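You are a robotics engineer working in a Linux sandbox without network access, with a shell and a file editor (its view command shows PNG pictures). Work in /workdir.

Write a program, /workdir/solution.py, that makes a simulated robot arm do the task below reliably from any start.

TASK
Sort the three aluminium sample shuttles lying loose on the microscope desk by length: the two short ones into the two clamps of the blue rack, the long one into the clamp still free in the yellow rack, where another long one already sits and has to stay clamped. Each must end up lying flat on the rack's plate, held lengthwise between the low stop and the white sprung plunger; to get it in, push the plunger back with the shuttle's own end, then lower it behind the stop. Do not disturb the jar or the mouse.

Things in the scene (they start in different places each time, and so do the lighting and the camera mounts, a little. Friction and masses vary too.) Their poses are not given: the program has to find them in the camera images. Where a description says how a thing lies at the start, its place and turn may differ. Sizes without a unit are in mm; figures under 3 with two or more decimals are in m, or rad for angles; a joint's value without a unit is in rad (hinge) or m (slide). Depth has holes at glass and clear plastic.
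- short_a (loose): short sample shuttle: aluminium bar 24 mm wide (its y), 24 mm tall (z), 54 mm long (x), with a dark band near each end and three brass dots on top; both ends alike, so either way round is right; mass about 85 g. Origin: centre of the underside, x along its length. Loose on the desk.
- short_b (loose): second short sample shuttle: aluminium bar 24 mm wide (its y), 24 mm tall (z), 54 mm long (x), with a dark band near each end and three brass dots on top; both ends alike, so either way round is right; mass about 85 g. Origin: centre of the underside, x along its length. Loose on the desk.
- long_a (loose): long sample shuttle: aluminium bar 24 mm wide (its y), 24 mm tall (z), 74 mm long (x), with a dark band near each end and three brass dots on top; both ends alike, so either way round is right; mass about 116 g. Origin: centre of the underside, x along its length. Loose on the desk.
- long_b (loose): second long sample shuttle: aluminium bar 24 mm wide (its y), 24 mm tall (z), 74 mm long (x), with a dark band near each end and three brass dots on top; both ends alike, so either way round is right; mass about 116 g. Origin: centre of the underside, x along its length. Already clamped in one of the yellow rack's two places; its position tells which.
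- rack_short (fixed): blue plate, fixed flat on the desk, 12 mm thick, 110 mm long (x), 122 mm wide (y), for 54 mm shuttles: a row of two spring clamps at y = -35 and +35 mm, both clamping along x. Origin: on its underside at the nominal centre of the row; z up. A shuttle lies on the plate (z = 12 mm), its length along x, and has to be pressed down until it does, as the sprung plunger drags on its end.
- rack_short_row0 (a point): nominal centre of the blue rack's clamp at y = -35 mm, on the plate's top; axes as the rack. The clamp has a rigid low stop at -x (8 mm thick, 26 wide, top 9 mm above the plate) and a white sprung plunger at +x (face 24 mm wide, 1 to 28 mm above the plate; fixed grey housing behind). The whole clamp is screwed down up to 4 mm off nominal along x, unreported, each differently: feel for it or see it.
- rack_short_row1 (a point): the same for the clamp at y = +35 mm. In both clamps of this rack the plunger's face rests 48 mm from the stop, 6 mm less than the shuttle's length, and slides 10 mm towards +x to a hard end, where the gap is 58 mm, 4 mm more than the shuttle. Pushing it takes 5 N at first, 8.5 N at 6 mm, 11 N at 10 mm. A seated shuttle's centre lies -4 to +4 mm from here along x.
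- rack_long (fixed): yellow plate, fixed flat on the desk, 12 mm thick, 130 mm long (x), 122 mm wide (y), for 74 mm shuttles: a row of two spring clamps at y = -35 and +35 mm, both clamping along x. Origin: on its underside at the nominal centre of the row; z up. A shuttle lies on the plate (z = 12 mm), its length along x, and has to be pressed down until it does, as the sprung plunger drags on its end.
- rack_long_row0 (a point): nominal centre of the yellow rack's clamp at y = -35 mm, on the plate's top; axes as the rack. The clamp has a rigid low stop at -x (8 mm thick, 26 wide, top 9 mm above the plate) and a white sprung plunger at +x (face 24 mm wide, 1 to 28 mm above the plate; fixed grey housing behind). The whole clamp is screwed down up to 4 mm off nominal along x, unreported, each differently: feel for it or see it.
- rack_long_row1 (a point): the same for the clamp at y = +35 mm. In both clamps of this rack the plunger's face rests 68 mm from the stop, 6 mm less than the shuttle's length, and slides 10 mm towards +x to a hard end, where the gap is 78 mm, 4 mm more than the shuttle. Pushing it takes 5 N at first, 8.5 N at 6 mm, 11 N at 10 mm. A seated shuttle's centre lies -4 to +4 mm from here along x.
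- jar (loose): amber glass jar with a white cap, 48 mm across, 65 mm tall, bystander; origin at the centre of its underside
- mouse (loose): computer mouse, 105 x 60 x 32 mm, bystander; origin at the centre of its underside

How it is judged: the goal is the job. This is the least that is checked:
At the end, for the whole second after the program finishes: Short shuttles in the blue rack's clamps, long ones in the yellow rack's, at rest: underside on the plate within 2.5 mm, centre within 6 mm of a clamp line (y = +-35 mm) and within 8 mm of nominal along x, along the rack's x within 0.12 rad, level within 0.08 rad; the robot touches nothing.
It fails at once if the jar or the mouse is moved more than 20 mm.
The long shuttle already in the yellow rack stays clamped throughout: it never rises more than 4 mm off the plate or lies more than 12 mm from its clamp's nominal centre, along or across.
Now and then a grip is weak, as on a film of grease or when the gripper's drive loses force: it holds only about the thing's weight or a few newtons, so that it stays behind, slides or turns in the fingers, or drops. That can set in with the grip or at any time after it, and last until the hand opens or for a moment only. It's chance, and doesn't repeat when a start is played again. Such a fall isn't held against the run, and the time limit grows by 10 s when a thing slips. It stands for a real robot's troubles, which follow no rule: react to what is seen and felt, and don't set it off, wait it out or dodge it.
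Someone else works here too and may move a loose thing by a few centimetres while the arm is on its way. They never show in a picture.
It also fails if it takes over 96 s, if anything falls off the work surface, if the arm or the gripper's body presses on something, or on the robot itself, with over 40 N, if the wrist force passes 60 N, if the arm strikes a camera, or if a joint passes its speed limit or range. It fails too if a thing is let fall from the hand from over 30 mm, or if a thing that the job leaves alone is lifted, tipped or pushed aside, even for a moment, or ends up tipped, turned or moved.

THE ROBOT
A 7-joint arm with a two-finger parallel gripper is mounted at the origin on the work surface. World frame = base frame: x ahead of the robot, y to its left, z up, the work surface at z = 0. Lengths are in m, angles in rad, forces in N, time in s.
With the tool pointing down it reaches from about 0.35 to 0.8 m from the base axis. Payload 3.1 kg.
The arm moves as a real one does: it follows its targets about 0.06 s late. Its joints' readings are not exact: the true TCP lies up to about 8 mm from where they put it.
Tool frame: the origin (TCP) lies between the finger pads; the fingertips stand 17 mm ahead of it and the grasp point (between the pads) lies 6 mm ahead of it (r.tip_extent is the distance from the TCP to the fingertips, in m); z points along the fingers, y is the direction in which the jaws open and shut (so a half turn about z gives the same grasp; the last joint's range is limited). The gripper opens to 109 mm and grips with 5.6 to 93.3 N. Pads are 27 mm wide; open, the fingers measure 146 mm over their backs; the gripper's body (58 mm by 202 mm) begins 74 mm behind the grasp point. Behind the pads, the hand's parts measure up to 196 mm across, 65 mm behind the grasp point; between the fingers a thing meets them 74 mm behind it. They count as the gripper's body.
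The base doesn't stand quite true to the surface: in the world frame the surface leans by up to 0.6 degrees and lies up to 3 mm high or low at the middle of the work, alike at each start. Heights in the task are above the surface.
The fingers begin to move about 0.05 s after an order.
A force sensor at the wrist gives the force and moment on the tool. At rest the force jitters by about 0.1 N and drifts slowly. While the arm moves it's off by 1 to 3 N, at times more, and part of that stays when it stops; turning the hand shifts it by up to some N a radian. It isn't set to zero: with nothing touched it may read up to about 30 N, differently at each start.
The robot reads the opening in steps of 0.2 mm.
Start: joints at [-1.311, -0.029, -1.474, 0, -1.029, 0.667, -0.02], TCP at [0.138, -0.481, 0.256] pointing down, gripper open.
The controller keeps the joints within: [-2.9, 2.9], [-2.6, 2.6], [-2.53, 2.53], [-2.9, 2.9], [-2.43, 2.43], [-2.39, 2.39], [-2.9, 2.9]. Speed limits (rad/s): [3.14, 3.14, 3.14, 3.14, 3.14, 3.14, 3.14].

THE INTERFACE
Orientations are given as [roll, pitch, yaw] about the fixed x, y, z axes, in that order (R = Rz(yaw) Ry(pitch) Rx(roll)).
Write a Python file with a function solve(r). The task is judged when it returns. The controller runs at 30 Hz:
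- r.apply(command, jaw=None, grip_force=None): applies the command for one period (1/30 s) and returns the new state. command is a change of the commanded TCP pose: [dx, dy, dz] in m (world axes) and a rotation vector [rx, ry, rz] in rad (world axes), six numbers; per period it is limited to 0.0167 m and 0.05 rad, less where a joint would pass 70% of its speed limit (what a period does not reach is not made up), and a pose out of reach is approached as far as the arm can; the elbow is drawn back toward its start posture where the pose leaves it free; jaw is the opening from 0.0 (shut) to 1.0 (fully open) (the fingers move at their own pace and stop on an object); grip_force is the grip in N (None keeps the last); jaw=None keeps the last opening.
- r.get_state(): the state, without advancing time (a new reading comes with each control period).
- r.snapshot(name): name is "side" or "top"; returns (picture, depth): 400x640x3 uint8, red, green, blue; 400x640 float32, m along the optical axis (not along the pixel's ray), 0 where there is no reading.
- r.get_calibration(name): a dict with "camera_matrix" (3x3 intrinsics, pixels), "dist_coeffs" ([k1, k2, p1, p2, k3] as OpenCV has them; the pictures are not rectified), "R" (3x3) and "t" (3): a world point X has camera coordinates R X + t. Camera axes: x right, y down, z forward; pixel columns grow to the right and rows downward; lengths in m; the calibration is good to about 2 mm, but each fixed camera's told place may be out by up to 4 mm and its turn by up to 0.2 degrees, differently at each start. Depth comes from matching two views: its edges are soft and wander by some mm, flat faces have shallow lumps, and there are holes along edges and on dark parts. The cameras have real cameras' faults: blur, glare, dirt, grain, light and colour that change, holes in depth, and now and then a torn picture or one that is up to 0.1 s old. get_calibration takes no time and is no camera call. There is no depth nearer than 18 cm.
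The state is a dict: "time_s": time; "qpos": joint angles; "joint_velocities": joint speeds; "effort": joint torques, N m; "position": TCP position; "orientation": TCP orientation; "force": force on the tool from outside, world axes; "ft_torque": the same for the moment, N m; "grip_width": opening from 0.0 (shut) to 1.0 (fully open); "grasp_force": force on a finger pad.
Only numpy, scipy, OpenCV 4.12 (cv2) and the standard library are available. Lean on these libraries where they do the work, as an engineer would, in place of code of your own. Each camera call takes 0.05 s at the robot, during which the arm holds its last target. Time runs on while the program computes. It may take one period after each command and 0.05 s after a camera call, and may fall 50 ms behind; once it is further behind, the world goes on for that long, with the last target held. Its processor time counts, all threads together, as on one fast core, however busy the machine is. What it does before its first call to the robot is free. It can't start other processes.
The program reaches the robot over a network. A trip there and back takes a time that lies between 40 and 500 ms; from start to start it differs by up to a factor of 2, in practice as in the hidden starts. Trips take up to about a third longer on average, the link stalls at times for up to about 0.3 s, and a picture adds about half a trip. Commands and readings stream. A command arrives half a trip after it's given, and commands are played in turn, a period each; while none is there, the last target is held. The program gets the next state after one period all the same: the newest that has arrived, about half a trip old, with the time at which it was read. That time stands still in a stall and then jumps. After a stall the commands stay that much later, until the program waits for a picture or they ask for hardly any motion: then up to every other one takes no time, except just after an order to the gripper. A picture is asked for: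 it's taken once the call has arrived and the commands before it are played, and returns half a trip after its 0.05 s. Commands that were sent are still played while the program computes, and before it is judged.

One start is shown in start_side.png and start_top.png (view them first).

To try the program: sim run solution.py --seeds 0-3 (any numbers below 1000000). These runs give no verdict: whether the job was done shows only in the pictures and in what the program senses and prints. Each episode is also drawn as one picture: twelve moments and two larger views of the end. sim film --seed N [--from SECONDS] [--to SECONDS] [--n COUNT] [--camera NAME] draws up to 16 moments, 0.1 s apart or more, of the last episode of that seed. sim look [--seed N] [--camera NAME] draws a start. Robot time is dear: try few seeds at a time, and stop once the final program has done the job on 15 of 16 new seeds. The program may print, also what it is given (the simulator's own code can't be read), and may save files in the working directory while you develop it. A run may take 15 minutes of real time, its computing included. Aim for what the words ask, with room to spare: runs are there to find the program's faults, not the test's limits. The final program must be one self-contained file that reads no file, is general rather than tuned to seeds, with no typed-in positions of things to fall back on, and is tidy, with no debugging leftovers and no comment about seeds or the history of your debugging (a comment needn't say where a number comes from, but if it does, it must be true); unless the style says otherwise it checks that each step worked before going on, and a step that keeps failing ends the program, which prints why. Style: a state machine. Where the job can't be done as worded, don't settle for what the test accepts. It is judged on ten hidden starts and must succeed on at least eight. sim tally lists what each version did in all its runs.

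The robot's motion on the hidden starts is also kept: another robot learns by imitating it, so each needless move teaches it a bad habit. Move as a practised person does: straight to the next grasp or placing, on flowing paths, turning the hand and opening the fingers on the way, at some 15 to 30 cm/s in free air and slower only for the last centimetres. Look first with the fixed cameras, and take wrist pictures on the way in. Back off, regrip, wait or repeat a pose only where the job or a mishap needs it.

View /workdir/start_side.png

View /workdir/start_top.png

```bash
cd /workdir; ls -la; sim --help; sim run --help; sim film --help; sim look --help; nproc; python3 -V
```

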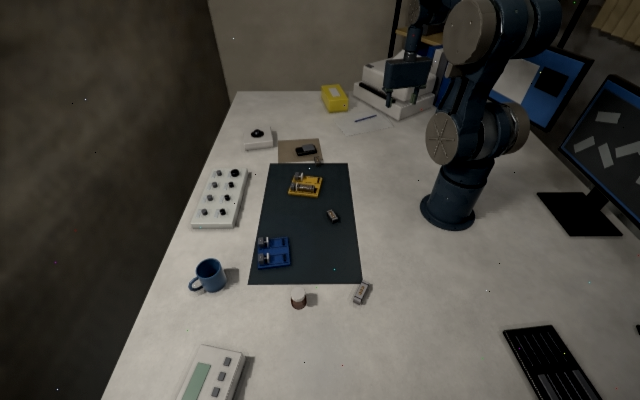

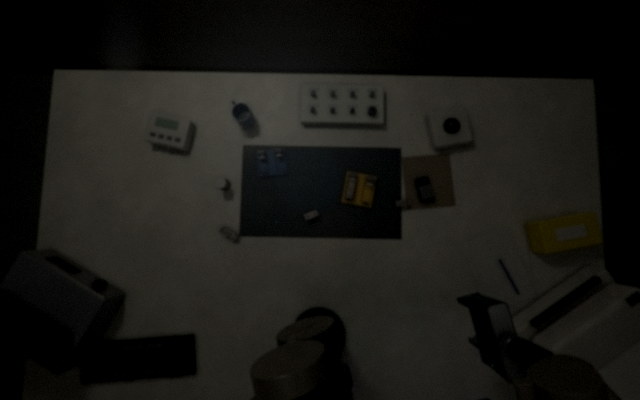

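```text
total 536
drwxr-xr-x  3 agent agent   4096 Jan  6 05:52 .
drwxr-xr-x 23 root  root    4096 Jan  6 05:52 ..
drwxr-xr-x  2 agent agent   4096 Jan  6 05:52 pics
-rw-r--r--  1 agent agent 272908 Jan  1  1970 start_side.png
-rw-r--r--  1 agent agent 258456 Jan  1  1970 start_top.png
usage: sim [-h] {run,look,film,tally} ...

positional arguments:
  {run,look,film,tally}

options:
  -h, --help            show this help message and exit
usage: sim run [-h] [--seeds SEEDS] [--film] program

positional arguments:
  program

options:
  -h, --help     show this help message and exit
  --seeds SEEDS
  --film
usage: sim film [-h] [--seed SEED] [--from START] [--to STOP] [--n N]
                [--camera CAMERA]

options:
  -h, --help       show this help message and exit
  --seed SEED
  --from START
  --to STOP
  --n N
  --camera CAMERA
usage: sim look [-h] [--seed SEED] [--camera CAMERA]

options:
  -h, --help       show this help message and exit
  --seed SEED
  --camera CAMERA
4
Python 3.13.15
```

```bash
cd /workdir; mkdir -p data; cat > cap.py <<'E'
import numpy as np, pickle, time, os
def solve(r):
    d={'s':r.get_state(),'tip':r.tip_extent}
    print(dir(r)); print(d)
    for n in('top','side'):
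        d[n+'_cal']=r.get_calibration(n)
        d[n]=[]
    for i in range(4):
        for n in('top','side'):
            d[n].append(r.snapshot(n)); print(r.get_state()['time_s'])
    print(d['top_cal'],d['side_cal'])
    k=0
    while os.path.exists(f'data/c{k}.pkl'):k+=1
    pickle.dump(d,open(f'data/c{k}.pkl','wb'))
E
sim run cap.py --seeds 0-1; ls data pics; python3 -c "import cv2,scipy,matplotlib"
```

```text
seed 0: ran (2.63 s)
  peaks (forces smoothed over 0.04 s; joint_speed as a share of its limit): {'wrist_N': 0.65, 'joint_speed': 0.0}
  printed:
    ['Unreachable', '__class__', '__delattr__', '__dict__', '__dir__', '__doc__', '__eq__', '__format__', '__ge__', '__getattribute__', '__getstate__', '__gt__', '__hash__', '__init__', '__init_subclass__', '__le__', '__lt__', '__module__', '__ne__', '__new__', '__reduce__', '__reduce_ex__', '__repr__', '__setattr__', '__sizeof__', '__str__', '__subclasshook__', '__weakref__', 'apply', 'get_calibration', 'get_state', 'snapshot', 'tip_extent']
    {'s': {'time_s': 0.0, 'qpos': array([-1.31106534e+00, -2.19082414e-02, -1.48623839e+00,  1.34486240e-03,
           -1.03140282e+00,  6.66948767e-01, -1.99606123e-02]), 'joint_velocities': array([-0.00282171, -0.00648319,  0.003514  , -0.00075158,  0.00437123,
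            0.00365759,  0.00047841]), 'effort': array([ 2.15489608e-01, -4.94502664e+01,  4.92720532e+01, -2.59288886e+00,
            3.42673897e+00,  5.78752932e-02,  3.27798625e-02]), 'position': array([ 0.13696252, -0.47402969,  0.24574648]), 'orientation': array([ 3.13983439, -0.02105807,  1.85066345]), 'force': array([ 2.3482469 ,  4.43373195, -7.42142312]), 'ft_torque': array([ 0.13892319, -0.15525272, -0.05074231]), 'grasp_force': 0.0, 'grip_width': 1.0005485463521668}, 'tip': 0.017}
    0.1167
    0.2667
    0.45
    0.6
    0.8083
    0.9667
    1.1417
    1.2917
    {'camera_matrix': array([[291.31111111,   0.        , 319.65555556],
           [  0.        , 291.31111111, 205.47777778],
           [  0.        ,   0.        ,   1.        ]]), 'dist_coeffs': array([0., 0., 0., 0., 0.]), 'R': array([[-0.00590644, -0.99992314,  0.01090037],
           [-0.99202347,  0.00448651, -0.12597344],
           [ 0.12591485, -0.01155748, -0.99197373]]), 't': array([0.00822343, 0.53361369, 1.11261283])} {'camera_matrix': array([[291.3       ,   0.        , 319.65555556],
           [  0.        , 291.3       , 205.48888889],
           [  0.        ,   0.        ,   1.        ]]), 'dist_coeffs': array([0., 0., 0., 0., 0.]), 'R': array([[-0.99986841, -0.00713501,  0.01456884],
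           [-0.01537863,  0.70273828, -0.71128223],
           [-0.00516308, -0.71141268, -0.70275553]]), 't': array([0.53451991, 0.03123594, 1.1765829 ])}
seed 1: ran (2.4 s)
  peaks (forces smoothed over 0.04 s; joint_speed as a share of its limit): {'wrist_N': 0.65, 'joint_speed': 0.0}
  printed:
    ['Unreachable', '__class__', '__delattr__', '__dict__', '__dir__', '__doc__', '__eq__', '__format__', '__ge__', '__getattribute__', '__getstate__', '__gt__', '__hash__', '__init__', '__init_subclass__', '__le__', '__lt__', '__module__', '__ne__', '__new__', '__reduce__', '__reduce_ex__', '__repr__', '__setattr__', '__sizeof__', '__str__', '__subclasshook__', '__weakref__', 'apply', 'get_calibration', 'get_state', 'snapshot', 'tip_extent']
    {'s': {'time_s': 0.0, 'qpos': array([-1.31104028e+00, -2.18852793e-02, -1.48627333e+00,  1.31992250e-03,
           -1.03139575e+00,  6.67015040e-01, -2.00101360e-02]), 'joint_velocities': array([-0.00233481, -0.00524665,  0.00986646,  0.00212885,  0.00478918,
            0.00113024,  0.00143232]), 'effort': array([ 2.20248740e-01, -4.94148540e+01,  4.92890773e+01, -2.55073429e+00,
            3.45828394e+00,  7.14761592e-02,  3.22253986e-02]), 'position': array([ 0.13695349, -0.47399297,  0.24571887]), 'orientation': array([ 3.13985579, -0.02117556,  1.850735  ]), 'force': array([ 0.638265  , -4.28355876, -1.91524556]), 'ft_torque': array([-0.04816162, -0.01045637, -0.0098888 ]), 'grasp_force': 0.0, 'grip_width': 1.0005485463521668}, 'tip': 0.017}
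    0.1083
    0.2583
    0.3917
    0.5167
    0.675
    0.8083
    0.9417
    1.075
    {'camera_matrix': array([[291.31111111,   0.        , 319.65555556],
           [  0.        , 291.31111111, 205.47777778],
           [  0.        ,   0.        ,   1.        ]]), 'dist_coeffs': array([0., 0., 0., 0., 0.]), 'R': array([[-0.02008432, -0.99977607,  0.00666532],
           [-0.99066872,  0.0190016 , -0.13496087],
           [ 0.13480399, -0.00931372, -0.99082851]]), 't': array([0.02826139, 0.53131426, 1.13224918])} {'camera_matrix': array([[291.3       ,   0.        , 319.65555556],
           [  0.        , 291.3       , 205.48888889],
           [  0.        ,   0.        ,   1.        ]]), 'dist_coeffs': array([0., 0., 0., 0., 0.]), 'R': array([[-0.99952025,  0.02677895, -0.01556139],
           [ 0.02995065,  0.70773336, -0.7058445 ],
           [-0.00788846, -0.70597194, -0.70819587]]), 't': array([ 0.53125292, -0.00239761,  1.19847526])}
2 run
data:
c0.pkl
c1.pkl

pics:
Traceback (most recent call last):
  File "<string>", line 1, in <module>
    import cv2,scipy,matplotlib
ModuleNotFoundError: No module named 'matplotlib'
```

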